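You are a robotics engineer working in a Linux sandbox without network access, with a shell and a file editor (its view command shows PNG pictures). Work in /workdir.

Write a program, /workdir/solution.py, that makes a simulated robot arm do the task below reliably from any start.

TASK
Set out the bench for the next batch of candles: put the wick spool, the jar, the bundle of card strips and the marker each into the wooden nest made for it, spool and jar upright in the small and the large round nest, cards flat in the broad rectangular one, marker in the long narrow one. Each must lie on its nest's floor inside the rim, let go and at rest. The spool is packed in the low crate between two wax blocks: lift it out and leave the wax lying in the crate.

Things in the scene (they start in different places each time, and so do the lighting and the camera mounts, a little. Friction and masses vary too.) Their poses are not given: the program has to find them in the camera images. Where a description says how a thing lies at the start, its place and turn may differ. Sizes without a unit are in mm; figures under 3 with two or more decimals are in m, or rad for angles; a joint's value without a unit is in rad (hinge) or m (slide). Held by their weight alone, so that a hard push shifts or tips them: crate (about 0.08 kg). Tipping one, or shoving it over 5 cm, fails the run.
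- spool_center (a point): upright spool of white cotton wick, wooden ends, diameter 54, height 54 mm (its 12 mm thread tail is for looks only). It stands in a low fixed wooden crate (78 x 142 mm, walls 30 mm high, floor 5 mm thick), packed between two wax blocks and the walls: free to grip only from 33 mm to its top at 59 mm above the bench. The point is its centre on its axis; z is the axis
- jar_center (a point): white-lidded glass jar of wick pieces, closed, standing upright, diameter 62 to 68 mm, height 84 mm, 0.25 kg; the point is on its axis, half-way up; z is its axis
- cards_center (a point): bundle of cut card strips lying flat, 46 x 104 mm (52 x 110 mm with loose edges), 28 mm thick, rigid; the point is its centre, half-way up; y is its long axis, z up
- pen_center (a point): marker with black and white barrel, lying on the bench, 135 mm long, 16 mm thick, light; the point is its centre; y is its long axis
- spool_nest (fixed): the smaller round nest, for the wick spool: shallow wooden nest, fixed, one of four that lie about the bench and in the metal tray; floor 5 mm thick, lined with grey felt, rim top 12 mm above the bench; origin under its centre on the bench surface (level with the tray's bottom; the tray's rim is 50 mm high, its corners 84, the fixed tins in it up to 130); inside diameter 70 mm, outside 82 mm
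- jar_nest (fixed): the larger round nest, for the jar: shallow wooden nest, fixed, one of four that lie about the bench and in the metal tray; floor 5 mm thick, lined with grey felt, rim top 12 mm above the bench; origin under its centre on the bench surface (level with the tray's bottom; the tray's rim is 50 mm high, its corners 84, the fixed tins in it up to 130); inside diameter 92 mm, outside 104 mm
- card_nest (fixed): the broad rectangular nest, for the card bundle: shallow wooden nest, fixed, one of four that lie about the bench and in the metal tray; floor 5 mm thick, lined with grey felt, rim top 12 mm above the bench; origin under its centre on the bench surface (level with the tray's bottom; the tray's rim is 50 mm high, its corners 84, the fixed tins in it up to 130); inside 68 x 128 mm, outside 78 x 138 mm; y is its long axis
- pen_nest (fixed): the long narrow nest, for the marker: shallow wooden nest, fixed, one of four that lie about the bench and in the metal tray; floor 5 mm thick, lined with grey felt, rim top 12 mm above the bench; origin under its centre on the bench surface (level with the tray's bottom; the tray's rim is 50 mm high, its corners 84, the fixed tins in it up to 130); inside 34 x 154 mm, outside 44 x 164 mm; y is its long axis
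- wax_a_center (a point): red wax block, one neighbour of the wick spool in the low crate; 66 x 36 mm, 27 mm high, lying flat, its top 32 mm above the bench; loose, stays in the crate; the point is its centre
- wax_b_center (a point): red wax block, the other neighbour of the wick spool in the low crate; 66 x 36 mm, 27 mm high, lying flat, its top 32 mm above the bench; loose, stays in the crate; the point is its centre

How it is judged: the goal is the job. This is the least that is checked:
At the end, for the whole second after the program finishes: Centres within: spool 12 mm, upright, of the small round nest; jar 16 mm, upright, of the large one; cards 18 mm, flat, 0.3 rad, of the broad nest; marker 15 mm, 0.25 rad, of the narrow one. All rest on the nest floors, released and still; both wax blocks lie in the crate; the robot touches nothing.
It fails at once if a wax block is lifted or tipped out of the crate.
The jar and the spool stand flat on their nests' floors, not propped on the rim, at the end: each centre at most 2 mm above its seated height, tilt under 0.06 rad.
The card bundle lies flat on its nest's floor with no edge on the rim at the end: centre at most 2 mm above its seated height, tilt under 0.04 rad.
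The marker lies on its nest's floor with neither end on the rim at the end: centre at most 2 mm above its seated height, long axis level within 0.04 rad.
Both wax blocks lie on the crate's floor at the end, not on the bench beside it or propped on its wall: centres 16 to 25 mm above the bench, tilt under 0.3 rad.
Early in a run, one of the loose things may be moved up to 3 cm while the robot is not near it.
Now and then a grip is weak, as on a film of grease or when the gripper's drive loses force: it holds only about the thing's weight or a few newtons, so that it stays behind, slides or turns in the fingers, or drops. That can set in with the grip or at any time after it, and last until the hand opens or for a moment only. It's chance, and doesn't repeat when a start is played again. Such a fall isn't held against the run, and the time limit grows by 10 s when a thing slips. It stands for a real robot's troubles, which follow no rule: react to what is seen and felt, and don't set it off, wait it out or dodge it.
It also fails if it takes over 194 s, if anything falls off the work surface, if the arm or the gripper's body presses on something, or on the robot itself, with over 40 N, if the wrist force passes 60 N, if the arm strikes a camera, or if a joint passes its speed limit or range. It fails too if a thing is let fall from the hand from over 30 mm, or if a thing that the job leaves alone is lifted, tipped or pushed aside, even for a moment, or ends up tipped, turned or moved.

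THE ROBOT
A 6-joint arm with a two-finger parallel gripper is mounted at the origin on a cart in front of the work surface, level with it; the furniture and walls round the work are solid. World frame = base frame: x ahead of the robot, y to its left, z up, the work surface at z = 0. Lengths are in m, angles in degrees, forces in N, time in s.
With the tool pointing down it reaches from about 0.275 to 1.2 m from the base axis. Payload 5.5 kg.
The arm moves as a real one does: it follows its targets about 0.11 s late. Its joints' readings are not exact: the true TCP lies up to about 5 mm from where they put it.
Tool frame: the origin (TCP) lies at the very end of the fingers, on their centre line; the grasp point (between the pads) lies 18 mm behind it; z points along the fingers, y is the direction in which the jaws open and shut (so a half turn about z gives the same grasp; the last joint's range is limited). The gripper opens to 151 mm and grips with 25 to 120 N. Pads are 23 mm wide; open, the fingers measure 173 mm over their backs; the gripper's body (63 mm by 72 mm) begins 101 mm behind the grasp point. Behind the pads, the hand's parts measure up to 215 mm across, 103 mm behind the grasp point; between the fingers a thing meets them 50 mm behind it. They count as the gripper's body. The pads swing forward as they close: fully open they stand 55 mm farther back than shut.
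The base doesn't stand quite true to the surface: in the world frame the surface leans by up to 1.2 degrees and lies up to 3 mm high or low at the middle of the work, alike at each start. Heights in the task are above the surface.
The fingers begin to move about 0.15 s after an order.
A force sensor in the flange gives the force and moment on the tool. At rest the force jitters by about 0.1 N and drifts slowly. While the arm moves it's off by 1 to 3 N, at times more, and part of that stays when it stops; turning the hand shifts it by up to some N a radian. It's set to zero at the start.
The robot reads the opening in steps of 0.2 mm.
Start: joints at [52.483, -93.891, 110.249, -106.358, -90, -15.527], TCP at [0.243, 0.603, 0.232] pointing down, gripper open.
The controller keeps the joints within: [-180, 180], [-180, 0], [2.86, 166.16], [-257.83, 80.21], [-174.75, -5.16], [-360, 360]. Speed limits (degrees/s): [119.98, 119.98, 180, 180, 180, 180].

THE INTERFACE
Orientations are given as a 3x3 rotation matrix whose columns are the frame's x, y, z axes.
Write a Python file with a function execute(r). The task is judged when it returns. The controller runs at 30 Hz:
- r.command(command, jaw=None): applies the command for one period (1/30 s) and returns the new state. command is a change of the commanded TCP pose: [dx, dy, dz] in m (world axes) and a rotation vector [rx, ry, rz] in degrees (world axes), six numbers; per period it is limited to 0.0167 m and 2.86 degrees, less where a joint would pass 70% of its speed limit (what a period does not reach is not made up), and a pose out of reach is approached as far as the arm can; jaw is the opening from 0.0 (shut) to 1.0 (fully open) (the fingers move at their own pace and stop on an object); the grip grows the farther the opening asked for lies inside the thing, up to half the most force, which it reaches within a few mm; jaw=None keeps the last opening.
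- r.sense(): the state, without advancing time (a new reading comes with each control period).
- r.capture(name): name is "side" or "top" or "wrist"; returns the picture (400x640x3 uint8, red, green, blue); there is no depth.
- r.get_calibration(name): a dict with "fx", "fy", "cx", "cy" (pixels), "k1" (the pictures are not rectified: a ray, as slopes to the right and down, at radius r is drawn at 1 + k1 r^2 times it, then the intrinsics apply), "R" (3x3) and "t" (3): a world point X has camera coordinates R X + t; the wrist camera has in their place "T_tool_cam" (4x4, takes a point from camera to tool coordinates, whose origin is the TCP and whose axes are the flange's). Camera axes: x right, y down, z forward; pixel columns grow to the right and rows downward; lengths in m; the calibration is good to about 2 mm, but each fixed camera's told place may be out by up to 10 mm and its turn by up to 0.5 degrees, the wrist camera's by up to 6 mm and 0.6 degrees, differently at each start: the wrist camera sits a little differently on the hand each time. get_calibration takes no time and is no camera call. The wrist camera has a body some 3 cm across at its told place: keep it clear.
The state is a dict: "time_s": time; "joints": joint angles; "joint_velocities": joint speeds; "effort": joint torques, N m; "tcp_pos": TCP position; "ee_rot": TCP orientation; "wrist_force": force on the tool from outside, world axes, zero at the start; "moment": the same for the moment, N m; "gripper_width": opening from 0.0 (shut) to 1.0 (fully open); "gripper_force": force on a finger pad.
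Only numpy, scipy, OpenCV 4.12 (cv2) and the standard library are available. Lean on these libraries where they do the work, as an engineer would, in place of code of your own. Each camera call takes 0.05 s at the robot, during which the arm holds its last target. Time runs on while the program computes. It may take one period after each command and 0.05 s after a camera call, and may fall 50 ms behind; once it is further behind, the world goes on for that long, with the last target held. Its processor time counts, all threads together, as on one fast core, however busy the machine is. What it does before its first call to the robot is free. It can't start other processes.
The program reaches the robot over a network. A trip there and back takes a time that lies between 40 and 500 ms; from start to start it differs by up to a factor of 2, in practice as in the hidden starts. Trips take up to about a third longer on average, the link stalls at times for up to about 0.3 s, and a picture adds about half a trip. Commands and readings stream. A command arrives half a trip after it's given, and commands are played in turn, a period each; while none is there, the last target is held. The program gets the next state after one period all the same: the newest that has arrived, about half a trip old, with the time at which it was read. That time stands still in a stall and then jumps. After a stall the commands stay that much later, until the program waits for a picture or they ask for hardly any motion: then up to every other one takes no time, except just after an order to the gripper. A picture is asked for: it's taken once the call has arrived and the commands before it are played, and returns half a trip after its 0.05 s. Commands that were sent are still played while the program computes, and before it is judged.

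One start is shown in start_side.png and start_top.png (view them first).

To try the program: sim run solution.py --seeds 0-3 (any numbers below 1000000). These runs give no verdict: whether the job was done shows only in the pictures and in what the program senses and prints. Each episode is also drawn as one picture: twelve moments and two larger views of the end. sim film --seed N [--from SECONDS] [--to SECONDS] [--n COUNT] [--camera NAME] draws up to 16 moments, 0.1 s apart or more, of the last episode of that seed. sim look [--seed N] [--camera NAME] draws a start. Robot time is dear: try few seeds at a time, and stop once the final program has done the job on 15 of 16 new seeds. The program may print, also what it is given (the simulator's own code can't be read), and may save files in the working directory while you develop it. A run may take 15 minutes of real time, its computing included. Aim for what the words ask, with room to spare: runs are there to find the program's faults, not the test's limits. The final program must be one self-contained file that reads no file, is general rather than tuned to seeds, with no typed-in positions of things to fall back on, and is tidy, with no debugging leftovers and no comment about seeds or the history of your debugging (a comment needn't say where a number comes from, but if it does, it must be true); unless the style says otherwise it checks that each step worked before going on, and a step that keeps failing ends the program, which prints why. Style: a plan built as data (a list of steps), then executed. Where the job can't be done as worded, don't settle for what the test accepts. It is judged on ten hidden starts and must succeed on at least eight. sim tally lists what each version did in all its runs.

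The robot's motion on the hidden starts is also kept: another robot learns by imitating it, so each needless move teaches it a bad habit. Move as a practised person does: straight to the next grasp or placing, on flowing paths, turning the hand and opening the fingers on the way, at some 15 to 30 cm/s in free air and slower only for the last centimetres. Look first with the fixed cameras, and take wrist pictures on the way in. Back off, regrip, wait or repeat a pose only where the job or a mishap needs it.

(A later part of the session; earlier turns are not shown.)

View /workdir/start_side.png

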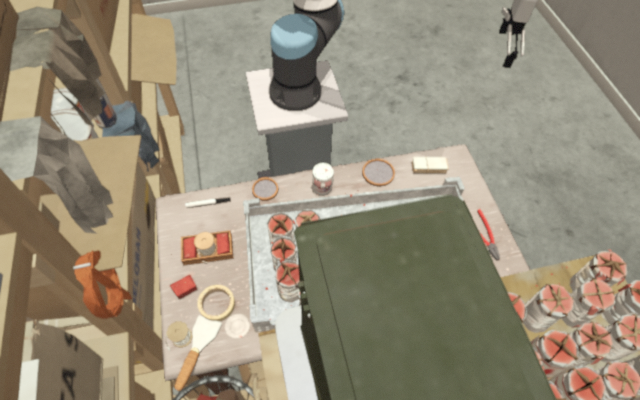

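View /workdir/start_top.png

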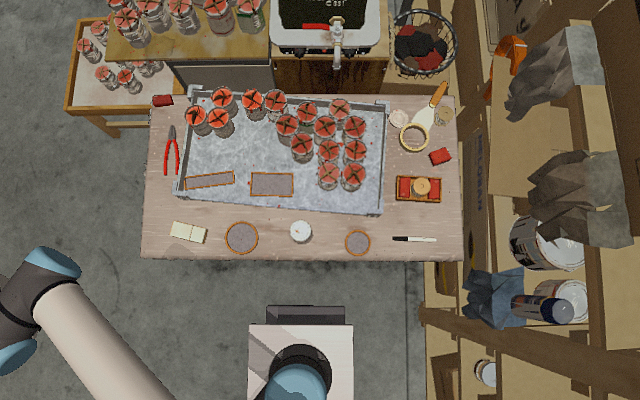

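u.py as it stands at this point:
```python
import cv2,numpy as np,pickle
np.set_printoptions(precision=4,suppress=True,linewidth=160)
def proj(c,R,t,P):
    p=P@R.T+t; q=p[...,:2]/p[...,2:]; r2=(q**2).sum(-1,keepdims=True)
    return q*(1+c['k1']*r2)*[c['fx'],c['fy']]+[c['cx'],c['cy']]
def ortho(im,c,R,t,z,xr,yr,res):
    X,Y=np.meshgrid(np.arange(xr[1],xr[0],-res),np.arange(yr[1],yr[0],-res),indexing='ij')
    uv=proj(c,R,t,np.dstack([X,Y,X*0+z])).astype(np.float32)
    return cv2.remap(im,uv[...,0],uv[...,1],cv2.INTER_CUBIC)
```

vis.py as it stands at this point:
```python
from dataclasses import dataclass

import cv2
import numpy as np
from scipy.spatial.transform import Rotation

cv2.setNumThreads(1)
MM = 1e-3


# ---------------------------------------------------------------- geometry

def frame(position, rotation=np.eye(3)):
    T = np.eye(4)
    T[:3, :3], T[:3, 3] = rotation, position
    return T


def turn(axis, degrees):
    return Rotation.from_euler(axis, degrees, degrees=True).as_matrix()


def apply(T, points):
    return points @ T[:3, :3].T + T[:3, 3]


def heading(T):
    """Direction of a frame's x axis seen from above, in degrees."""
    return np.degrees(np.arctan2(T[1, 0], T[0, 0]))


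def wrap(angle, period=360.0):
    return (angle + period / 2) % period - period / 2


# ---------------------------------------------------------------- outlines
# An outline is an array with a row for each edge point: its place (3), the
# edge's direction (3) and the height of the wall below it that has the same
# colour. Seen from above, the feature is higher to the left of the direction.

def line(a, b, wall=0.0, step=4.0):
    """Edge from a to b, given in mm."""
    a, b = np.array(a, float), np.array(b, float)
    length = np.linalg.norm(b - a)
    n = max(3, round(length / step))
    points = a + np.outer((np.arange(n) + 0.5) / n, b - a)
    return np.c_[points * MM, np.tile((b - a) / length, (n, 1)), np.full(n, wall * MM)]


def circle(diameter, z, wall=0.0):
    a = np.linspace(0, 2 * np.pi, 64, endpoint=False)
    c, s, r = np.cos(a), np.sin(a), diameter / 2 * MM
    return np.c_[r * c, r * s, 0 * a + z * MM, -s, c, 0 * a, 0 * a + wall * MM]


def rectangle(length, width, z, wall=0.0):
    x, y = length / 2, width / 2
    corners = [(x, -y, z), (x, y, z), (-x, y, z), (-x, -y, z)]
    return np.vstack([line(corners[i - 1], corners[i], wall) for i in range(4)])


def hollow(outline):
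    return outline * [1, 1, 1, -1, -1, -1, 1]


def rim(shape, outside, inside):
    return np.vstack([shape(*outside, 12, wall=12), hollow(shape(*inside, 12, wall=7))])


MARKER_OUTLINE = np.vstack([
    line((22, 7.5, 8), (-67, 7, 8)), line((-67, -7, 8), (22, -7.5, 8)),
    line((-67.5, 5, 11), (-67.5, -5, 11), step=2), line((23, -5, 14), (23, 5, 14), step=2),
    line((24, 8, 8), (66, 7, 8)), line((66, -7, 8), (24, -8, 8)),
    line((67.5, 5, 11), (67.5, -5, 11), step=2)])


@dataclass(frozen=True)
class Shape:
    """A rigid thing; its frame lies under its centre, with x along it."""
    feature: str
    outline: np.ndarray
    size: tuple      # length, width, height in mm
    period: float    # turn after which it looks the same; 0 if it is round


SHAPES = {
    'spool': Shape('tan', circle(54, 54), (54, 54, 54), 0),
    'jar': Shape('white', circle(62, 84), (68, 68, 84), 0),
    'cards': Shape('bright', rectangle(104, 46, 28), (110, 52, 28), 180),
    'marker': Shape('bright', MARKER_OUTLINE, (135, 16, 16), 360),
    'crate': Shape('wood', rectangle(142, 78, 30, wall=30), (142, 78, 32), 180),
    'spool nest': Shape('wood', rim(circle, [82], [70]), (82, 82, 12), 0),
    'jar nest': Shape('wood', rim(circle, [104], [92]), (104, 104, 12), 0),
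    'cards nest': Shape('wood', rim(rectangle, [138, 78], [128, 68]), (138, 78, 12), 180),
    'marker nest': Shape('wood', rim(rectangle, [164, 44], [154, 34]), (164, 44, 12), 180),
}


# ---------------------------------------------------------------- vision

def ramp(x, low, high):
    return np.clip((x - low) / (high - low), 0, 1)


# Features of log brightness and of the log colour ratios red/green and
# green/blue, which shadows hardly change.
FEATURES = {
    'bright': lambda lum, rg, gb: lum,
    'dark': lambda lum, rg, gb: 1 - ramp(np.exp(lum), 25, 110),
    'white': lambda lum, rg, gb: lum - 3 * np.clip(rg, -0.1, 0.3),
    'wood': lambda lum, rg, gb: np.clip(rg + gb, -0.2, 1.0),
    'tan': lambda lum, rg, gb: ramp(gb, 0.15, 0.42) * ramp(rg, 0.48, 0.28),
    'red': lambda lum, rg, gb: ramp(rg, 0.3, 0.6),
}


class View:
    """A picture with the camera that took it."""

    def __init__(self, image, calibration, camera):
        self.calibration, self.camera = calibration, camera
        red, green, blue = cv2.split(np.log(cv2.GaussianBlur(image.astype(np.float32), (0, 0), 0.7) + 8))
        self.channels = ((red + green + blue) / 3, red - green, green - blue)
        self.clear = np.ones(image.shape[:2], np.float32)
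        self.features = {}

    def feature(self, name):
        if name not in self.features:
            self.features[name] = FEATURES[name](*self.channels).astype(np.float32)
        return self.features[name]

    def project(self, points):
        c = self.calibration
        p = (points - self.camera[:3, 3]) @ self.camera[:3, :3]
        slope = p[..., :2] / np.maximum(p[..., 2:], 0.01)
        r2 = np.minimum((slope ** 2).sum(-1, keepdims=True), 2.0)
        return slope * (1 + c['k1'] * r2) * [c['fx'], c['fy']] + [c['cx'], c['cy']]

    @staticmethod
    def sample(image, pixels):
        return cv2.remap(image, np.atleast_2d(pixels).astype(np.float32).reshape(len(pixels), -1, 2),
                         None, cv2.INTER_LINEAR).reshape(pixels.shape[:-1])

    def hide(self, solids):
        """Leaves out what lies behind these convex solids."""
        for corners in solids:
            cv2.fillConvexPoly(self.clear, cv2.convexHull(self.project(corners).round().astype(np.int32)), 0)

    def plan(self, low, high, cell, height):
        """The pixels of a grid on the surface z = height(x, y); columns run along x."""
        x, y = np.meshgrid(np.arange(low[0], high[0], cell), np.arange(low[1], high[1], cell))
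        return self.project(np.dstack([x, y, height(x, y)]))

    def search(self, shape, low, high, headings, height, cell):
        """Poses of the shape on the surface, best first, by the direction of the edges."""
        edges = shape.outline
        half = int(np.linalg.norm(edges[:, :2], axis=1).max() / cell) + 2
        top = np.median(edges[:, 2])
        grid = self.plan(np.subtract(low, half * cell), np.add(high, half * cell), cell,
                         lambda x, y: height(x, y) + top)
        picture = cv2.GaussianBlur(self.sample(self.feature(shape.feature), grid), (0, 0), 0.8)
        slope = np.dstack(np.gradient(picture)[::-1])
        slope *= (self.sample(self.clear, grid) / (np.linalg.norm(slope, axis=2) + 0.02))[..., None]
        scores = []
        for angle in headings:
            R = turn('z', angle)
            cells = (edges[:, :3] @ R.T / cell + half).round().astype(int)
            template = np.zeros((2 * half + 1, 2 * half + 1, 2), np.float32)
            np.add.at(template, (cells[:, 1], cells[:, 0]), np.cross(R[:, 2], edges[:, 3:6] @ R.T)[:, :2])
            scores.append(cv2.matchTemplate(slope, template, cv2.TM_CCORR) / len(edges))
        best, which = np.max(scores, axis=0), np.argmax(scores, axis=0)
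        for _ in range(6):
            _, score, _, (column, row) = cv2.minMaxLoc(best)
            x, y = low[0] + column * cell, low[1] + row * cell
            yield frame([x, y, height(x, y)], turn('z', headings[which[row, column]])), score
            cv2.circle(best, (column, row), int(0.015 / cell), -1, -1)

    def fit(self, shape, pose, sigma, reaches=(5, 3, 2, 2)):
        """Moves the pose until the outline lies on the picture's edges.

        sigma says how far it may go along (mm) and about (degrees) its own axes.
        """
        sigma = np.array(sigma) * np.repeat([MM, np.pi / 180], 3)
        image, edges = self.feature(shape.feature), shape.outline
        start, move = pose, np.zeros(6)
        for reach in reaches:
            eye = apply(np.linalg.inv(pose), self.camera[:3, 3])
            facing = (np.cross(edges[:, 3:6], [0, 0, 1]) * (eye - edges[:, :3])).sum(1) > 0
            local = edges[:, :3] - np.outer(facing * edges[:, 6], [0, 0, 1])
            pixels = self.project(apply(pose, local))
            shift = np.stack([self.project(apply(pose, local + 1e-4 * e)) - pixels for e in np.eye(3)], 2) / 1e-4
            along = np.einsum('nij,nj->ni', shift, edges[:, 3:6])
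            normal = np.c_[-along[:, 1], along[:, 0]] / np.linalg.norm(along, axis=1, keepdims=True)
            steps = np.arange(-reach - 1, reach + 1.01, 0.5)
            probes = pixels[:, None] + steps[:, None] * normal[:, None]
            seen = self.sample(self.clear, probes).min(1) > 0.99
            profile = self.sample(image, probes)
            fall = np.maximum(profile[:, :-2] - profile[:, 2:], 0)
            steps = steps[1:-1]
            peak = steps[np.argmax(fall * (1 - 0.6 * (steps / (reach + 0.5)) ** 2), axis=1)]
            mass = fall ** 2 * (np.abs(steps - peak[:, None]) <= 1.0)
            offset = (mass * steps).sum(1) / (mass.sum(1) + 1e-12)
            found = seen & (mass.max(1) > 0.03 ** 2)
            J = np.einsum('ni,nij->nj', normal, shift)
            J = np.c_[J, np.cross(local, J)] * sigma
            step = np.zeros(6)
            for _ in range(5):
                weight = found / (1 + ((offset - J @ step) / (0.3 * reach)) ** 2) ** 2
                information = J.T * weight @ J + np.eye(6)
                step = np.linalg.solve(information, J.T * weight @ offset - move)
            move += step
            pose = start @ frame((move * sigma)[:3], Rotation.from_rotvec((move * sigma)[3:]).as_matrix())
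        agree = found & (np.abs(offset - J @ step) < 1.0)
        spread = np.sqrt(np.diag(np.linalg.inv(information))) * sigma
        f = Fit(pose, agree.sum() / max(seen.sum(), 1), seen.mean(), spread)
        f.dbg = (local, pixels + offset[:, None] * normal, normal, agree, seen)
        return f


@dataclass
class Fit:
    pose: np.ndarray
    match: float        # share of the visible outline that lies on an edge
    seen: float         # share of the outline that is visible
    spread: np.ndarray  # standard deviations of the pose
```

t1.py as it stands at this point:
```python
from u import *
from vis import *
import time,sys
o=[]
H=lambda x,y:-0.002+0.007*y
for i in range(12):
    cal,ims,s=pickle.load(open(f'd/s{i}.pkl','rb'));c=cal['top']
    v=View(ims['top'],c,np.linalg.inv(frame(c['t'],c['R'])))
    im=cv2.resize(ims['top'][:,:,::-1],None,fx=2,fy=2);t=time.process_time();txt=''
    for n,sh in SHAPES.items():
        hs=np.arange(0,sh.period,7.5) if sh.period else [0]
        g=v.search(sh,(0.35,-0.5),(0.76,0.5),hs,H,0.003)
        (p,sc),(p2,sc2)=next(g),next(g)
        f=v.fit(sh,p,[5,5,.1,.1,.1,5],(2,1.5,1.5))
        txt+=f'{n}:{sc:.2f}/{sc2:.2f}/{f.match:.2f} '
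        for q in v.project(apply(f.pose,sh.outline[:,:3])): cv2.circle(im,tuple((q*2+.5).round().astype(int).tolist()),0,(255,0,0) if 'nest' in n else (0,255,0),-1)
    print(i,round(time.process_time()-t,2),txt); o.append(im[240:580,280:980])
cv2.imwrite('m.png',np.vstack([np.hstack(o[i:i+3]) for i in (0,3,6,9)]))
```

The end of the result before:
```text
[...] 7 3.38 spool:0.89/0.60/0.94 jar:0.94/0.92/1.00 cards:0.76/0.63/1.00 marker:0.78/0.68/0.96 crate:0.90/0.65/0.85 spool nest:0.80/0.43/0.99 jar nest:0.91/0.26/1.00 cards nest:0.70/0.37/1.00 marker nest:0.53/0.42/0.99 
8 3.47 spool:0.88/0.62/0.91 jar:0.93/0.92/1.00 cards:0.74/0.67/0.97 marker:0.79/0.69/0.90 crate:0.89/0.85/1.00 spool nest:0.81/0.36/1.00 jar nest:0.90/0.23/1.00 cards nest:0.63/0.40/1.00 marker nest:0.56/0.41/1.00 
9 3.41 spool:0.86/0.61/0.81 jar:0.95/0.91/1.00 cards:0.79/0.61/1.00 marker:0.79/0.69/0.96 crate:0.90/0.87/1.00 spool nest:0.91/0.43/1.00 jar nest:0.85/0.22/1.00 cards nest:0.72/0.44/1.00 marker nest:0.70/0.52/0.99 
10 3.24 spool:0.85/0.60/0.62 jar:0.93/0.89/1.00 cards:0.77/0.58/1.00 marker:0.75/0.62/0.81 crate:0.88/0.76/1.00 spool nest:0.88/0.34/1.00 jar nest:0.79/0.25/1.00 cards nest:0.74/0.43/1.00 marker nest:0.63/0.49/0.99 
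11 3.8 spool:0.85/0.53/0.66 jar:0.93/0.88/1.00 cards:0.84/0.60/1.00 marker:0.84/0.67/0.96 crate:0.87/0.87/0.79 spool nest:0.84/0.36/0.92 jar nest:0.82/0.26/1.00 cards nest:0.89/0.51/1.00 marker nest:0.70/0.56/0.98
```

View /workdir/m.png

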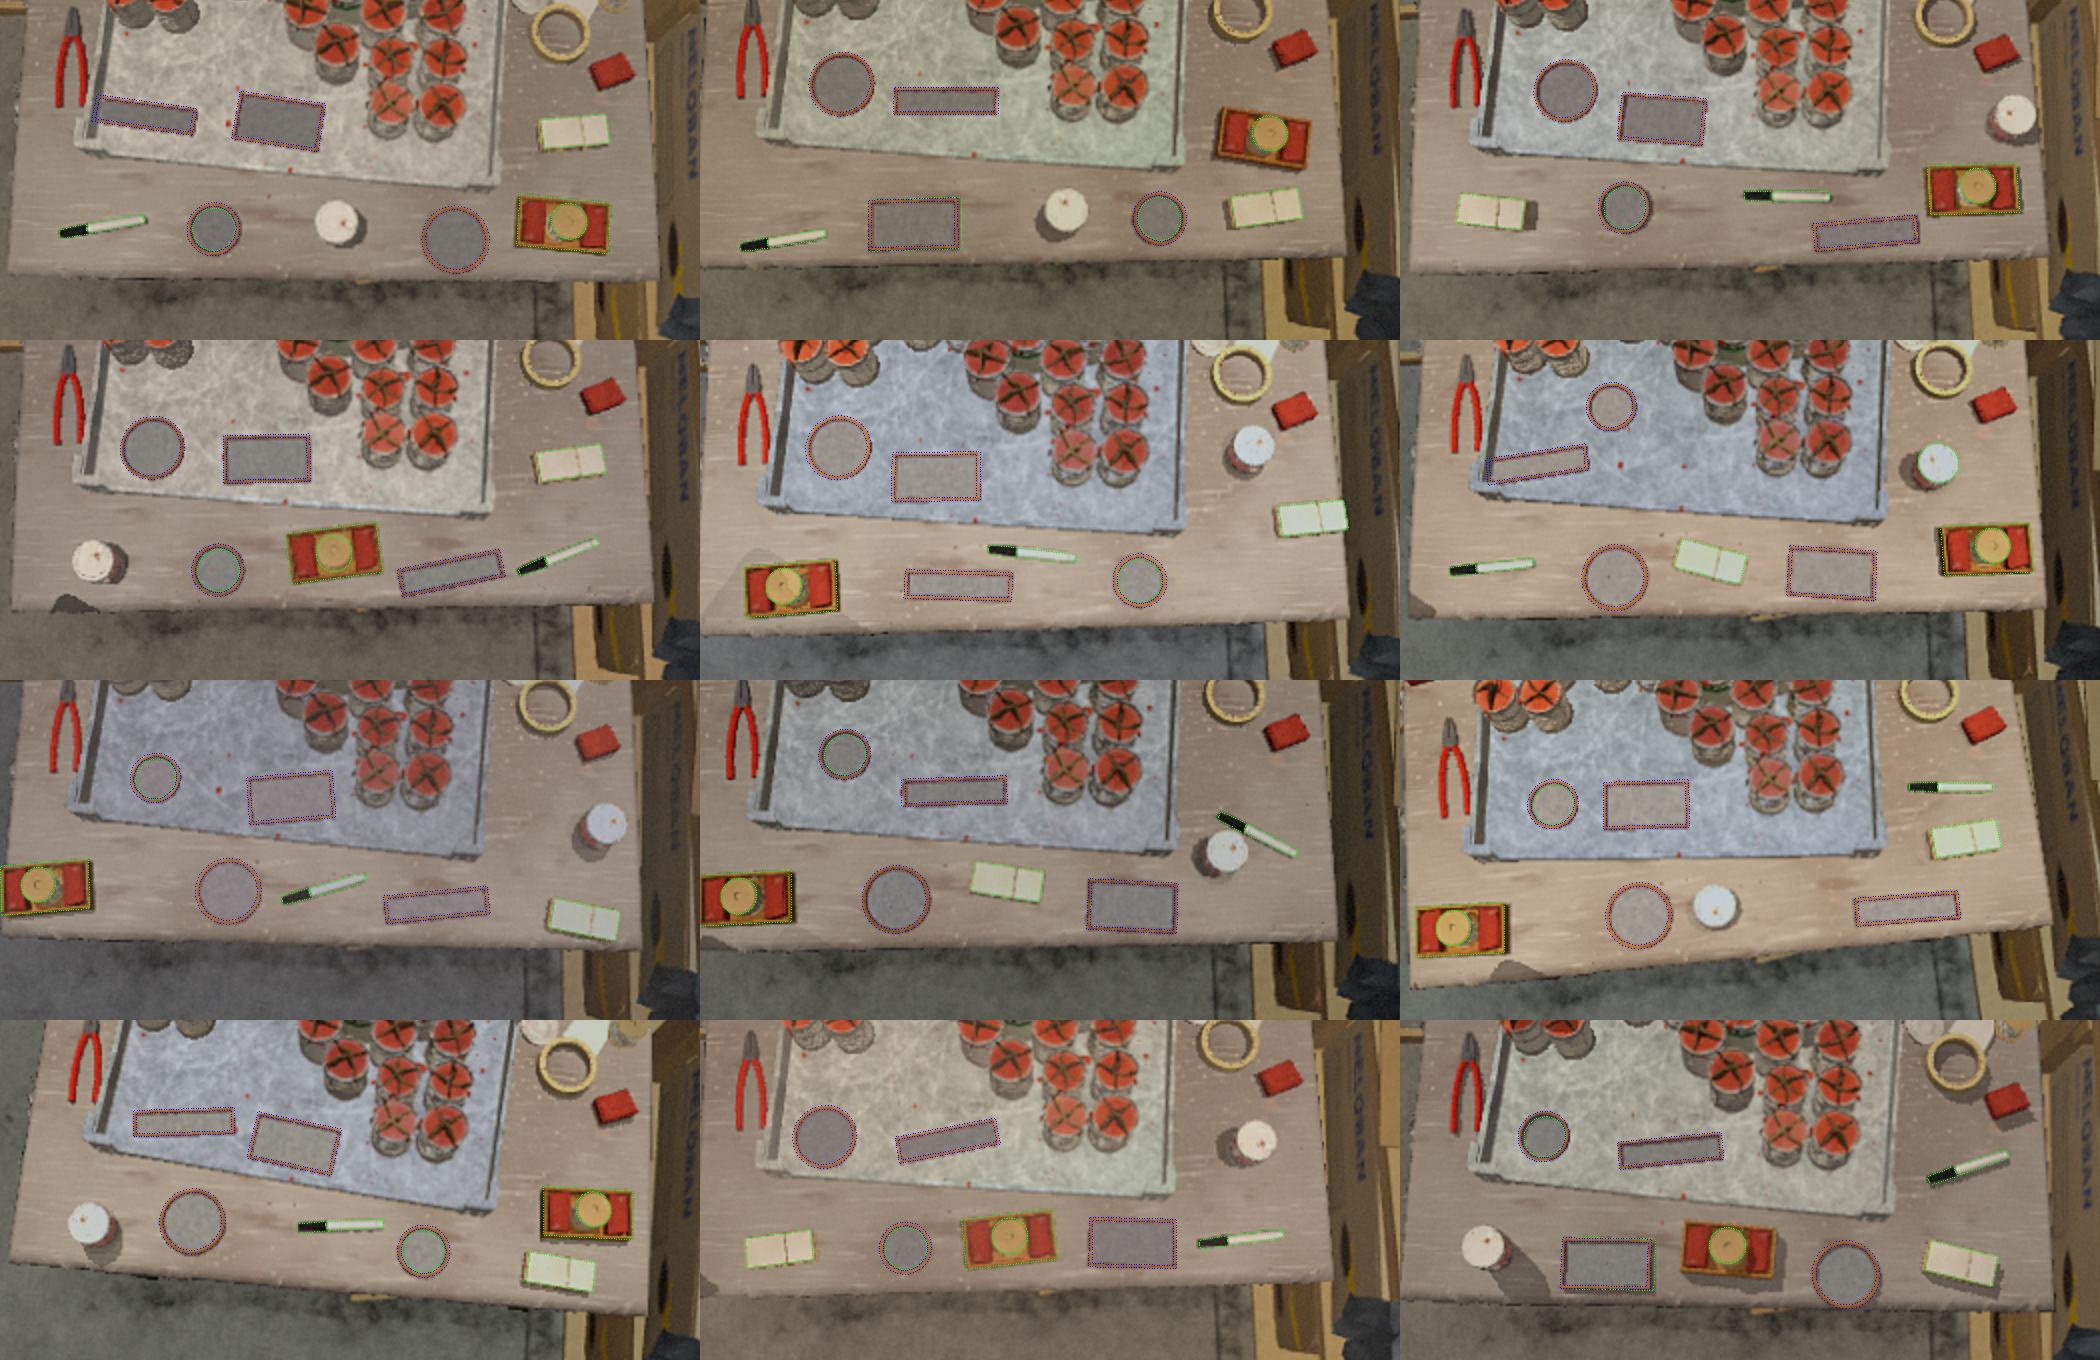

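```bash
cd /workdir; python3 - <<'E'
s=open('vis.py').read()
s=s.replace("from scipy.spatial","from scipy import fft\nfrom scipy.spatial")
a=s.index("@dataclass(frozen=True)");b=s.index("# ---------------------------------------------------------------- vision")
s=s[:a]+'''@dataclass(frozen=True)
class Shape:
    """A rigid thing; its frame lies under its centre, with x along it."""
    feature: str
    outline: np.ndarray
    size: tuple        # length, width, height in mm
    period: float      # turn after which it looks the same; 0 if it is round
    marks: tuple = ()  # (places, feature, lowest, highest): colours that tell it from look-alikes


def nest(shape, outside, inside, period):
    edges = np.vstack([shape(*outside, 12, wall=12), hollow(shape(*inside, 12, wall=7))])
    return Shape('wood', edges, (outside[0], outside[-1], 12), period,
                 ((shape(*np.add(inside, 5), 12), 'wood', 0.3, 1),))


SHAPES = {
    'spool': Shape('tan', circle(54, 54), (54, 54, 54), 0, ((circle(36, 54), 'tan', 0.4, 1),)),
    'jar': Shape('white', circle(62, 84), (68, 68, 84), 0,
                 ((circle(44, 84), 'wood', -1, 0.4), (circle(71, 84), 'wood', -1, 0.45))),
    'cards': Shape('bright', rectangle(104, 46, 28), (110, 52, 28), 180,
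                   ((rectangle(80, 26, 28), 'wood', -1, 0.45),)),
    'marker': Shape('bright', MARKER_OUTLINE, (135, 16, 16), 360,
                    ((line((30, 0, 14), (60, 0, 14)), 'dark', 0.5, 1),
                     (line((-60, 0, 14), (15, 0, 14)), 'dark', 0, 0.5))),
    'crate': Shape('wood', rectangle(142, 78, 30, wall=30), (142, 78, 32), 180),
    'spool nest': nest(circle, [82], [70], 0),
    'jar nest': nest(circle, [104], [92], 0),
    'cards nest': nest(rectangle, [138, 78], [128, 68], 180),
    'marker nest': nest(rectangle, [164, 44], [154, 34], 180),
}


'''+s[b:]
a=s.index("def rim(");b=s.index("MARKER_OUTLINE =");s=s[:a]+s[b:]
a=s.index("    def search(");b=s.index("    def fit(")
s=s[:a]+'''    def shows(self, shape, pose):
        """Whether the shape's colours are where this pose puts them."""
        for places, feature, lowest, highest in shape.marks:
            pixels = self.project(apply(pose, places[:, :3]))
            values = self.sample(self.feature(feature), pixels)[self.sample(self.clear, pixels) > 0.99]
            if np.sum((values >= lowest) & (values <= highest)) < 0.6 * len(values):
                return False
        return True

    def search(self, shape, low, high, headings, height, cell):
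        """Likely poses of the shape on the surface, best first, by the direction of its edges."""
        edges = shape.outline
        half = int(np.linalg.norm(edges[:, :2], axis=1).max() / cell) + 2
        top = np.median(edges[:, 2])
        grid = self.plan(np.subtract(low, half * cell), np.add(high, half * cell), cell,
                         lambda x, y: height(x, y) + top)
        down, right = np.gradient(cv2.GaussianBlur(self.sample(self.feature(shape.feature), grid), (0, 0), 0.7))
        slope = (right + 1j * down) * self.sample(self.clear, grid) / (np.hypot(right, down) + 0.02)
        padded = [fft.next_fast_len(n) for n in slope.shape]
        spectrum = fft.fft2(slope.astype(np.complex64), padded)
        scores = []
        for angle in np.radians(headings):
            places = (edges[:, 0] + 1j * edges[:, 1]) * np.exp(1j * angle) / cell + half * (1 + 1j)
            template = np.zeros((2 * half + 1, 2 * half + 1), np.complex64)
            np.add.at(template, (places.imag.round().astype(int), places.real.round().astype(int)),
                      1j * (edges[:, 3] + 1j * edges[:, 4]) * np.exp(1j * angle) / len(edges))
            scores.append(fft.ifft2(spectrum * fft.fft2(template, padded).conj()).real[
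                :slope.shape[0] - 2 * half, :slope.shape[1] - 2 * half])
        scores = np.array(scores)
        best = scores.max(0)
        for _ in range(8):
            _, score, _, (column, row) = cv2.minMaxLoc(best)
            x, y = low[0] + column * cell, low[1] + row * cell
            pose = frame([x, y, height(x, y)], turn('z', headings[scores[:, row, column].argmax()]))
            if score > 0.2 and self.shows(shape, pose):
                yield pose, score
            cv2.circle(best, (column, row), int(0.012 / cell), -1, -1)

'''+s[b:]
open('vis.py','w').write(s)
s=open('t1.py').read()
s=s.replace("(p,sc),(p2,sc2)=next(g),next(g)","L=list(g);p,sc=L[0];sc2=max([b for a,b in L if np.linalg.norm(a[:2,3]-p[:2,3])>.05]+[0])").replace("7.5","6")
open('t1.py','w').write(s)
E
OMP_NUM_THREADS=1 python3 t1.py
cat > t2.py <<'E'
from u import *
from vis import *
from scipy.optimize import least_squares
cal,pics,log=pickle.load(open('d/p2.pkl','rb'))
H=lambda x,y:-0.002+0.007*y
c=cal['top'];v=View(pics[0][1]['top'],c,np.linalg.inv(frame(c['t'],c['R'])))
P={}
for n,sh in SHAPES.items():
    p,sc=next(v.search(sh,(0.35,-0.5),(0.76,0.5),np.arange(0,sh.period,6) if sh.period else [0],H,0.003))
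    P[n]=v.fit(sh,p,[5,5,.1,.1,.1,5],(2,1.5,1.5)).pose
cw=cal['wrist'];obs=[];o=[]
import os
TC=np.load('d/tc7.npy') if os.path.exists('d/tc7.npy') else cw['T_tool_cam']
for name,ims,s,_ in pics[1:]:
    v=View(ims['wrist'],cw,frame(s['tcp_pos'],s['ee_rot'])@TC)
    dk=(ims['wrist'].max(2)<35); dk[:200]=0; dk[250:,150:540]=1
    v.clear[cv2.dilate(dk.astype(np.uint8),np.ones((5,5)))>0]=0
    im=cv2.resize(ims['wrist'][:,:,::-1],None,fx=2,fy=2)
    for n,sh in SHAPES.items():
        px=v.project(apply(P[n],sh.outline[:,:3]))
        if v.sample(v.clear,px).mean()<0.7: continue
        c0=P[n][:2,3]
        L=list(v.search(sh,c0-.03,c0+.03,heading(P[n])+np.arange(-6,7,3) if sh.period else [0],H,0.0015))
        if not L: print(name,n,'none'); continue
        f=v.fit(sh,L[0][0],[5,5,8,.1,.1,5])
        print(f'{name:11}{n:12}{L[0][1]:.2f} {f.match:.2f} {f.seen:.2f}',(f.pose[:3,3]*1e3).round(1),round(heading(f.pose),1),f.spread[:3]*1e3, 'top',((f.pose-P[n])[:2,3]*1e3).round(1))
        loc,q,nr,ag,seen=f.dbg
        if f.match>.7: obs.append((name,n,s,f.pose,loc[ag],q[ag],nr[ag]))
        for q,a in zip(v.project(apply(f.pose,loc)),ag): cv2.circle(im,tuple((q*2+.5).round().astype(int).tolist()),1,(0,255,0) if a else (255,0,255),-1)
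    o.append(im[100:620,400:1000])
o.append(o[0]*0)
cv2.imwrite('m.png',np.vstack([np.hstack(o[i:i+3]) for i in (0,3,6,9)]))
pickle.dump(obs,open('d/obs7.pkl','wb'))
E
python3 t2.py
```

View /workdir/m.png

```text
0 0.61 spool:0.88/0.00/0.92 jar:0.90/0.58/1.00 cards:0.83/0.64/1.00 marker:0.77/0.63/0.86 crate:0.90/0.80/1.00 spool nest:0.91/0.34/1.00 jar nest:0.81/0.00/1.00 cards nest:0.60/0.32/1.00 marker nest:0.65/0.45/0.91 
1 0.42 spool:0.88/0.00/0.81 jar:0.91/0.57/1.00 cards:0.81/0.61/0.99 marker:0.80/0.64/0.88 crate:0.88/0.88/0.99 spool nest:0.91/0.34/1.00 jar nest:0.80/0.26/0.98 cards nest:0.89/0.00/1.00 marker nest:0.54/0.34/0.98 
2 0.45 spool:0.86/0.00/0.92 jar:0.92/0.58/0.97 cards:0.78/0.65/1.00 marker:0.82/0.65/0.89 crate:0.91/0.88/1.00 spool nest:0.90/0.33/1.00 jar nest:0.81/0.00/1.00 cards nest:0.77/0.36/1.00 marker nest:0.58/0.39/1.00 
3 0.38 spool:0.80/0.00/0.64 jar:0.88/0.65/1.00 cards:0.83/0.68/0.96 marker:0.78/0.64/0.79 crate:0.90/0.85/1.00 spool nest:0.91/0.34/1.00 jar nest:0.75/0.20/1.00 cards nest:0.86/0.00/1.00 marker nest:0.73/0.00/1.00 
4 0.38 spool:0.87/0.00/0.89 jar:0.93/0.59/1.00 cards:0.79/0.62/0.92 marker:0.77/0.61/0.78 crate:0.90/0.87/0.82 spool nest:0.89/0.39/1.00 jar nest:0.82/0.23/0.94 cards nest:0.81/0.00/1.00 marker nest:0.61/0.00/1.00 
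5 0.4 spool:0.88/0.00/0.94 jar:0.93/0.57/1.00 cards:0.72/0.68/1.00 marker:0.76/0.58/0.84 crate:0.91/0.80/0.91 spool nest:0.82/0.35/0.95 jar nest:0.83/0.21/1.00 cards nest:0.83/0.33/1.00 marker nest:0.67/0.44/0.95 
6 0.49 spool:0.85/0.00/0.88 jar:0.91/0.60/1.00 cards:0.81/0.62/0.93 marker:0.77/0.00/0.89 crate:0.89/0.86/0.89 spool nest:0.87/0.29/1.00 jar nest:0.84/0.21/1.00 cards nest:0.69/0.00/1.00 marker nest:0.82/0.00/1.00 
7 0.42 spool:0.90/0.00/0.94 jar:0.93/0.56/0.92 cards:0.76/0.64/1.00 marker:0.79/0.66/0.95 crate:0.90/0.72/0.85 spool nest:0.81/0.36/0.99 jar nest:0.91/0.00/1.00 cards nest:0.80/0.00/1.00 marker nest:0.53/0.00/0.99 
8 0.41 spool:0.88/0.00/0.91 jar:0.93/0.64/1.00 cards:0.77/0.68/0.97 marker:0.81/0.00/0.89 crate:0.89/0.88/1.00 spool nest:0.82/0.38/1.00 jar nest:0.91/0.21/1.00 cards nest:0.66/0.00/1.00 marker nest:0.57/0.35/1.00 
9 0.43 spool:0.86/0.00/0.81 jar:0.91/0.67/1.00 cards:0.82/0.61/1.00 marker:0.79/0.00/0.95 crate:0.90/0.87/1.00 spool nest:0.92/0.34/1.00 jar nest:0.85/0.22/1.00 cards nest:0.71/0.37/1.00 marker nest:0.78/0.41/0.99 
10 0.4 spool:0.85/0.00/0.62 jar:0.90/0.55/1.00 cards:0.80/0.59/1.00 marker:0.79/0.00/0.83 crate:0.90/0.77/1.00 spool nest:0.89/0.34/1.00 jar nest:0.79/0.00/1.00 cards nest:0.75/0.00/1.00 marker nest:0.63/0.00/0.99 
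11 0.41 spool:0.84/0.00/0.66 jar:0.89/0.00/1.00 cards:0.84/0.61/1.00 marker:0.84/0.66/0.99 crate:0.90/0.88/1.00 spool nest:0.85/0.35/0.92 jar nest:0.82/0.00/1.00 cards nest:0.90/0.00/1.00 marker nest:0.74/0.00/0.98 
crate      spool       0.89 0.91 1.00 [427.  404.8   6.3] 0.0 [0.2652 0.521  1.5023] top [ 2.8 -3.2]
crate      crate       0.73 1.00 0.78 [426.9 403.8   0.5] 92.3 [0.2274 0.1343 0.9823] top [ 3.2 -2.2]
jarnest    spool nest  0.70 0.72 0.75 [652.2 259.1   1.7] -0.0 [1.0346 0.2442 1.3613] top [-0.2 -4.9]
jarnest    jar nest    0.91 1.00 1.00 [422.4 174.4  -3.2] 0.0 [0.122  0.1395 0.5492] top [ 0.1 -4.7]
jarnest0   spool       0.93 0.98 1.00 [426.  404.2   7.8] 0.0 [0.4409 1.0639 1.4432] top [ 1.8 -3.8]
jarnest0   cards       0.85 1.00 1.00 [446.3   6.9   3.5] 80.0 [0.725 0.177 1.169] top [ 0.5 -1.4]
jarnest0   crate       0.87 0.99 1.00 [424.7 407.9  -1.4] 92.3 [0.4522 0.1979 0.6563] top [1.  1.9]
jarnest0   jar nest    0.92 1.00 1.00 [421.9 177.   -2.8] -0.0 [0.2264 0.1402 0.7047] top [-0.4 -2.1]
jarnest180 spool       0.93 0.97 1.00 [426.4 401.4   8.5] -0.0 [0.5189 1.2564 1.5511] top [ 2.2 -6.6]
jarnest180 cards       0.85 1.00 1.00 [447.1   4.6   4.1] 79.9 [0.5257 0.5174 1.1249] top [ 1.3 -3.8]
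jarnest180 crate       0.77 1.00 1.00 [428.6 406.1  -1.3] 92.3 [0.5239 0.2558 0.7158] top [4.9 0.1]
jarnest180 jar nest    0.89 1.00 0.96 [426.2 174.9  -2.5] -0.0 [0.2423 0.1464 0.7487] top [ 3.9 -4.2]
jarnesthi  spool nest  0.92 0.77 1.00 [655.1 257.6  -1.4] 0.0 [1.0855 0.2252 1.9515] top [ 2.7 -6.4]
jarnesthi  jar nest    0.92 1.00 1.00 [423.6 172.6  -3.7] 0.0 [0.1866 0.3147 1.2559] top [ 1.3 -6.5]
cards      cards       0.71 0.98 0.82 [444.    3.7   1.1] 80.1 [0.3407 0.2344 1.7559] top [-1.8 -4.7]
cards      marker nest 0.88 0.79 0.99 [589.8  83.4  -1.4] 91.4 [0.1639 0.3363 0.6105] top [-1. -7.]
cardnest   cards nest  0.88 1.00 0.96 [ 402.8 -189.4   -4.6] 86.3 [0.1537 0.1039 0.5903] top [-5.  -6.6]
jar        jar         0.74 0.84 1.00 [ 475.2 -324.8   -5.9] 0.0 [0.2634 0.6117 1.4699] top [-5.  -8.6]
pen        jar         0.84 0.94 1.00 [ 474.3 -323.2   -6.1] -0.0 [0.2439 0.2364 1.0321] top [-5.9 -7.1]
pen        marker      0.79 0.95 1.00 [ 534.5 -383.5   -2.6] 61.2 [0.5283 0.499  2.1872] top [15.5  1.2]
pennest    cards       0.66 1.00 0.76 [445.6   3.1   2.3] 79.9 [0.7955 0.7611 2.5307] top [-0.2 -5.3]
pennest    jar nest    0.86 0.87 0.93 [420.9 173.5  -4. ] 0.0 [0.5112 0.1955 1.0524] top [-1.4 -5.6]
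pennest    marker nest 0.86 0.93 0.95 [590.6  82.8 -11.6] 91.3 [0.301  0.118  1.9652] top [-0.2 -7.6]
spoolnest  spool nest  0.93 1.00 1.00 [654.1 257.   -6.5] 0.0 [0.1522 0.1899 1.0056] top [ 1.6 -7. ]
spoolnest  jar nest    0.83 0.81 0.92 [422.5 173.6  -1.3] -0.0 [0.7598 0.4683 1.1882] top [ 0.2 -5.5]
```

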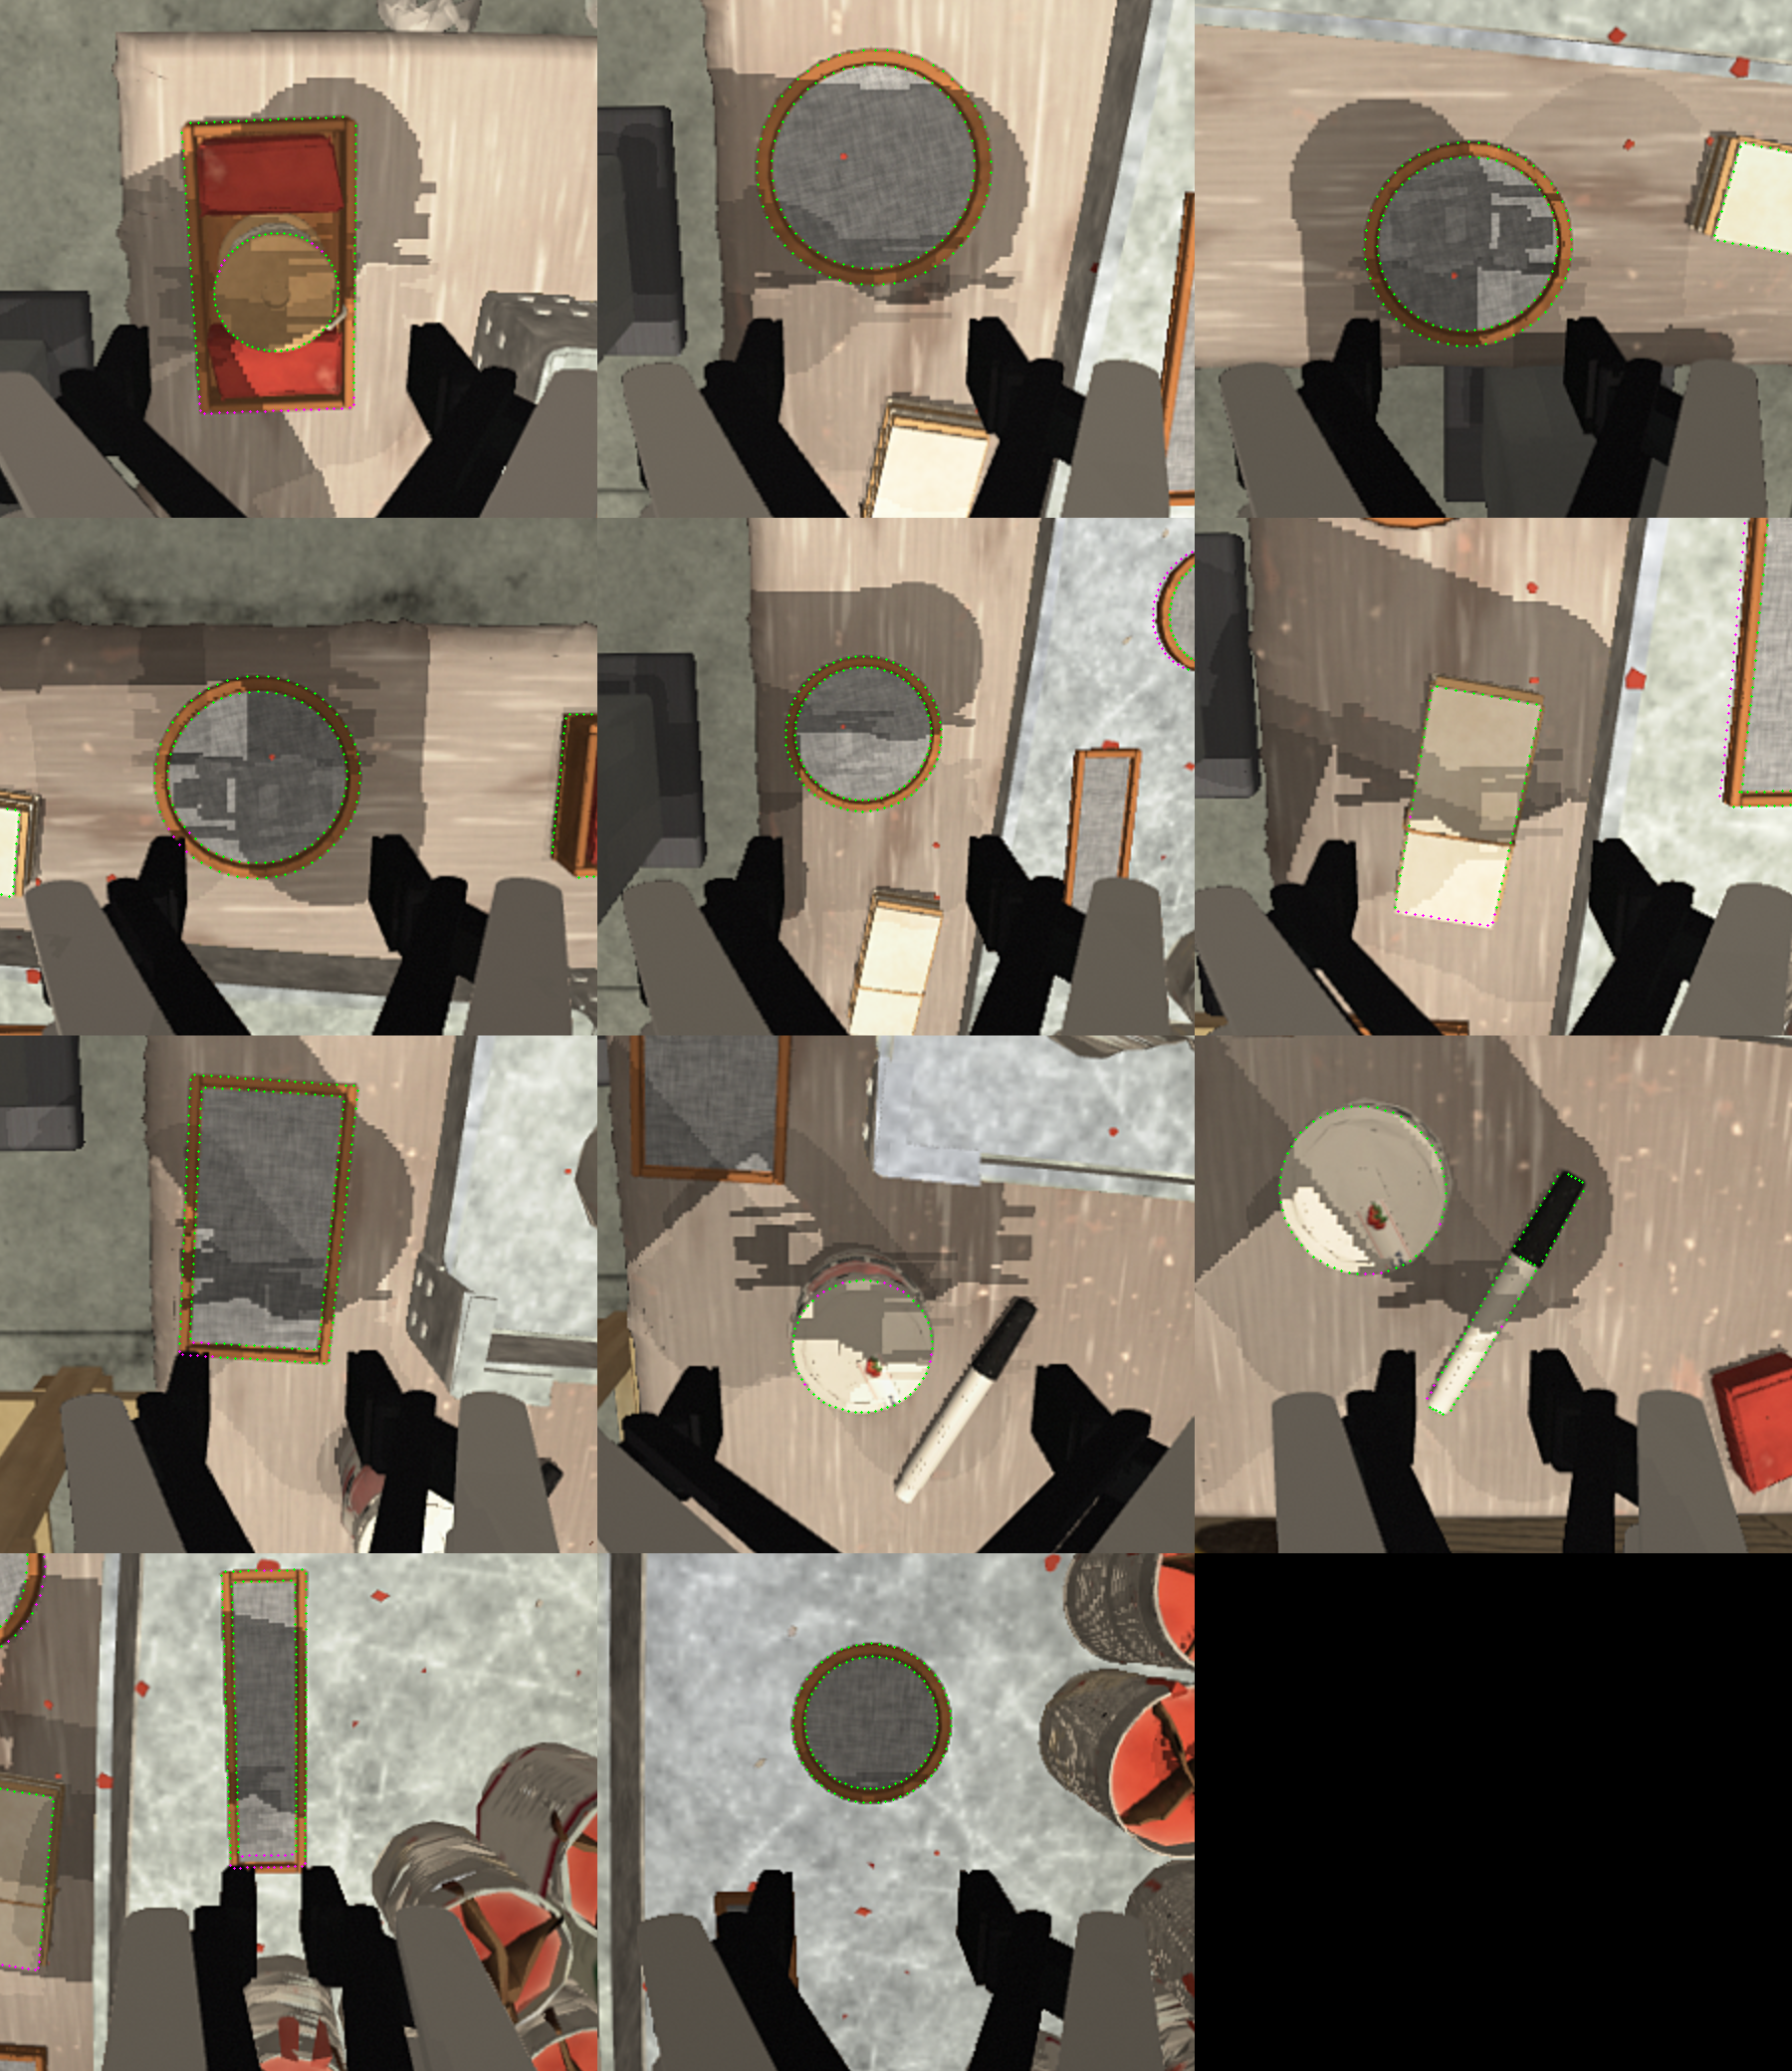

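```bash
cd /workdir; cat > t3.py <<'E'
from u import *
from vis import *
from scipy.optimize import least_squares
cal,pics,log=pickle.load(open('d/p2.pkl','rb'));cw=cal['wrist']
obs=pickle.load(open('d/obs7.pkl','rb'))
obs=[o for o in obs if o[1]!='marker']
def fk(q):
    d=[.1807,0,0,.17415,.11985,.11655];a=[0,-.6127,-.57155,0,0,0];al=[90,0,0,90,-90,0]
    T=frame([0,0,0],turn('z',180))
    for i in range(6): T=T@frame([0,0,d[i]],turn('z',q[i]))@frame([a[i],0,0],turn('x',al[i]))
    return T
s=pics[0][2];TF=np.linalg.inv(fk(s['joints']))@frame(s['tcp_pos'],s['ee_rot']);print(TF)
s=pics[8][2];print(np.linalg.inv(fk(s['joints']))@frame(s['tcp_pos'],s['ee_rot']))
names=sorted({o[1] for o in obs});x0=[]
for n in names:
    p=[o[3] for o in obs if o[1]==n][0];x0+=[*p[:3,3]*1e3,heading(p),0,0]
v=View(pics[0][1]['wrist'],dict(cw),np.eye(4))
def tc(x): return cw['T_tool_cam']@frame(x[:3]*1e-3,Rotation.from_rotvec(x[3:6],degrees=True).as_matrix())
def res(x):
    r=[x[:3]/4,x[3:6]/.4,x[6:12]/.1,[x[12]/.3,x[13]/5,x[14]/.5,x[15]/.5,x[16]/.01]]
    v.calibration['fx']=v.calibration['fy']=cw['fx']*(1+x[12]/100);v.calibration['k1']=cw['k1']+x[16]
    for nm,n,s,_,loc,q,nr in obs:
        y=x[17:].reshape(-1,6)[names.index(n)];loc=loc.copy()
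        if n in('spool nest','marker nest'): loc[loc[:,2]<.001,2]+=x[13]*1e-3
        v.camera=fk(s['joints']+x[6:12])@TF@tc(x)
        P=frame(y[:3]*1e-3,turn('x',x[14])@turn('y',x[15])@turn('z',y[3]))
        r.append((((v.project(apply(P,loc*(1+y[5]/100)))-q)*nr).sum(1)+y[4])/.6)
        r.append([y[5]/(0.01 if 'nest' in n or n=='crate' else 3),y[4]/.5,(y[3]-x0[names.index(n)*6+3])/5])
    return np.concatenate(r)
R=least_squares(res,np.r_[np.zeros(17),x0],loss='soft_l1');x=R.x
sd=np.sqrt(np.diag(np.linalg.inv(R.jac.T@R.jac)))
print('cam',x[:6],sd[:6],'\njoints',x[6:12],sd[6:12],'\nf%,tray,tiltx,tilty,k1',x[12:17],sd[12:17],np.std(R.fun)*.6)
for n,y in zip(names,x[17:].reshape(-1,6)): print(n,y)
print(tc(x));np.save('d/tc7b.npy',tc(x))
for i in range(len(log)-2):
    pass
# touches in the adjusted frame
last=-9
for t,p,yaw,s in log:
    if s['wrist_force'][2]>1.8 and t-last>3 and p[2]<.01: last=t;print('touch',(fk(s['joints']+x[6:12])@TF)[:3,3]*1e3,s['tcp_pos']*1e3)
# tracking
for t,p,yaw,s in log[45:72]: print(round(t,3),round(s['time_s'],3),(p*1e3).round(1),(s['tcp_pos']*1e3).round(1),s['wrist_force'].round(1))
E
python3 t3.py
```

```text
[[ 0.      1.      0.      0.    ]
 [-1.      0.      0.      0.0004]
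 [ 0.     -0.      1.      0.2825]
 [ 0.      0.      0.      1.    ]]
[[ 0.      1.     -0.     -0.0004]
 [-1.      0.     -0.     -0.0002]
 [-0.      0.      1.      0.2824]
 [ 0.      0.      0.      1.    ]]
cam [ 1.5588  0.0059 -0.0349  0.3784 -0.0729  0.1383] [0.2224 1.3132 3.7868 0.0372 0.0388 0.0948] 
joints [-0.0139  0.0158  0.0095  0.258   0.2649  0.0106] [0.1012 0.0858 0.0406 0.0459 0.0244 0.0982] 
f%,tray,tiltx,tilty,k1 [ 0.4396 -0.0213  0.1243  0.0005  0.0034] [0.1714 4.3677 0.1011 0.1289 0.0006] 0.30621900268189606
cards [444.4364   6.9695  -2.7565  79.8257  -0.0435   0.6966]
cards nest [ 404.7376 -184.8373   -7.6491   86.0493    0.1442   -0.    ]
crate [425.2004 407.0666  -0.6004  92.1387  -0.514   -0.0005]
jar [ 476.7643 -318.7845   -1.7521   -0.0996   -0.1775   -1.6584]
jar nest [421.9515 178.4542  -2.4774   7.4714  -0.1063  -0.0001]
marker nest [590.063   86.9202  -3.6755  91.0397  -0.0545  -0.0026]
spool [425.274  406.9673   3.3721  -0.4534   0.2735  -0.1872]
spool nest [652.6817 261.6725  -2.4294   9.5374  -0.2851  -0.0001]
[[-0.0042 -0.9485 -0.3168  0.0876]
 [ 1.     -0.0037 -0.0024 -0.0124]
 [ 0.0011 -0.3168  0.9485 -0.2245]
 [ 0.      0.      0.      1.    ]]
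touch [688.3729 151.4658  -1.7879] [690.0109 150.0006  -0.7722]
touch [417.9712 290.9695  -0.8315] [420.0143 289.9963   0.1435]
touch [ 390.969  -398.1025   -5.8615] [ 390.0025 -400.0241   -4.8641]
2.192 2.192 [418.1 417.4 133.9] [379.9 458.  155.4] [-0.7  0.2 -1.1]
2.225 2.225 [420.1 415.2 132.7] [384.5 453.2 152.8] [-1.  -0.2 -0.2]
2.258 2.258 [421.8 413.4 131.8] [389.  448.5 150.4] [-1.4  1.1 -0.5]
2.3 2.3 [423.2 411.9 131. ] [394.2 442.8 147.4] [-0.5  0.7 -0.6]
2.333 2.333 [424.2 410.9 130.5] [398.2 438.6 145.1] [-0.7  1.4 -0.8]
2.367 2.367 [424.8 410.2 130.1] [401.9 434.6 142.9] [-0.4  1.2 -0.5]
2.4 2.4 [425. 410. 130.] [405.5 430.8 140.9] [-0.5  1.2  0. ]
2.433 2.433 [425. 410. 130.] [408.7 427.3 139.1] [-0.8  1.2  0.1]
2.458 2.458 [425. 410. 130.] [411.  424.8 137.8] [-0.1  1.   0.5]
2.5 2.5 [425. 410. 130.] [414.5 421.1 135.8] [ 0.7  0.8 -0.4]
2.525 2.525 [425. 410. 130.] [416.4 419.1 134.8] [-0.7  0.5 -0.1]
2.567 2.567 [425. 410. 130.] [419.1 416.2 133.2] [-0.9  0.3  0.4]
2.6 2.6 [425. 410. 130.] [420.9 414.3 132.2] [-0.4  0.  -0.1]
2.633 2.633 [425. 410. 130.] [422.3 412.8 131.4] [-0.3  0.2 -0.2]
2.658 2.658 [425. 410. 130.] [423.2 411.9 130.9] [-0.6  0.3  0. ]
3.108 3.108 [425. 410. 130.] [425. 410. 130.] [-0.8  1.2  0.4]
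3.142 3.142 [425.  409.7 130. ] [425. 410. 130.] [-0.7  1.4  0.2]
3.158 3.158 [425.  408.7 129.9] [425. 410. 130.] [-1.   1.2  0.2]
3.208 3.208 [424.9 407.1 129.7] [425. 410. 130.] [-0.7  1.3  0.2]
3.242 3.242 [424.9 404.9 129.5] [425. 410. 130.] [-0.7  1.1  0.3]
3.267 3.267 [424.9 402.2 129.2] [425. 410. 130.] [-0.8  1.3  0.4]
3.3 3.3 [424.8 398.9 128.8] [425. 410. 130.] [-0.8  1.3  0.3]
3.333 3.333 [424.7 395.1 128.4] [425. 410. 130.] [-0.7  1.2  0. ]
3.375 3.375 [424.7 390.8 127.9] [425. 410. 130.] [-0.7  1.3  0.4]
3.408 3.408 [424.6 386.  127.4] [425.  409.9 130. ] [-0.9  1.7  0.5]
3.442 3.442 [424.5 380.9 126.9] [425.  409.6 130. ] [-1.   2.1  0.6]
3.475 3.475 [424.4 375.3 126.3] [425.  408.9 129.9] [-0.9  2.   0.1]
```

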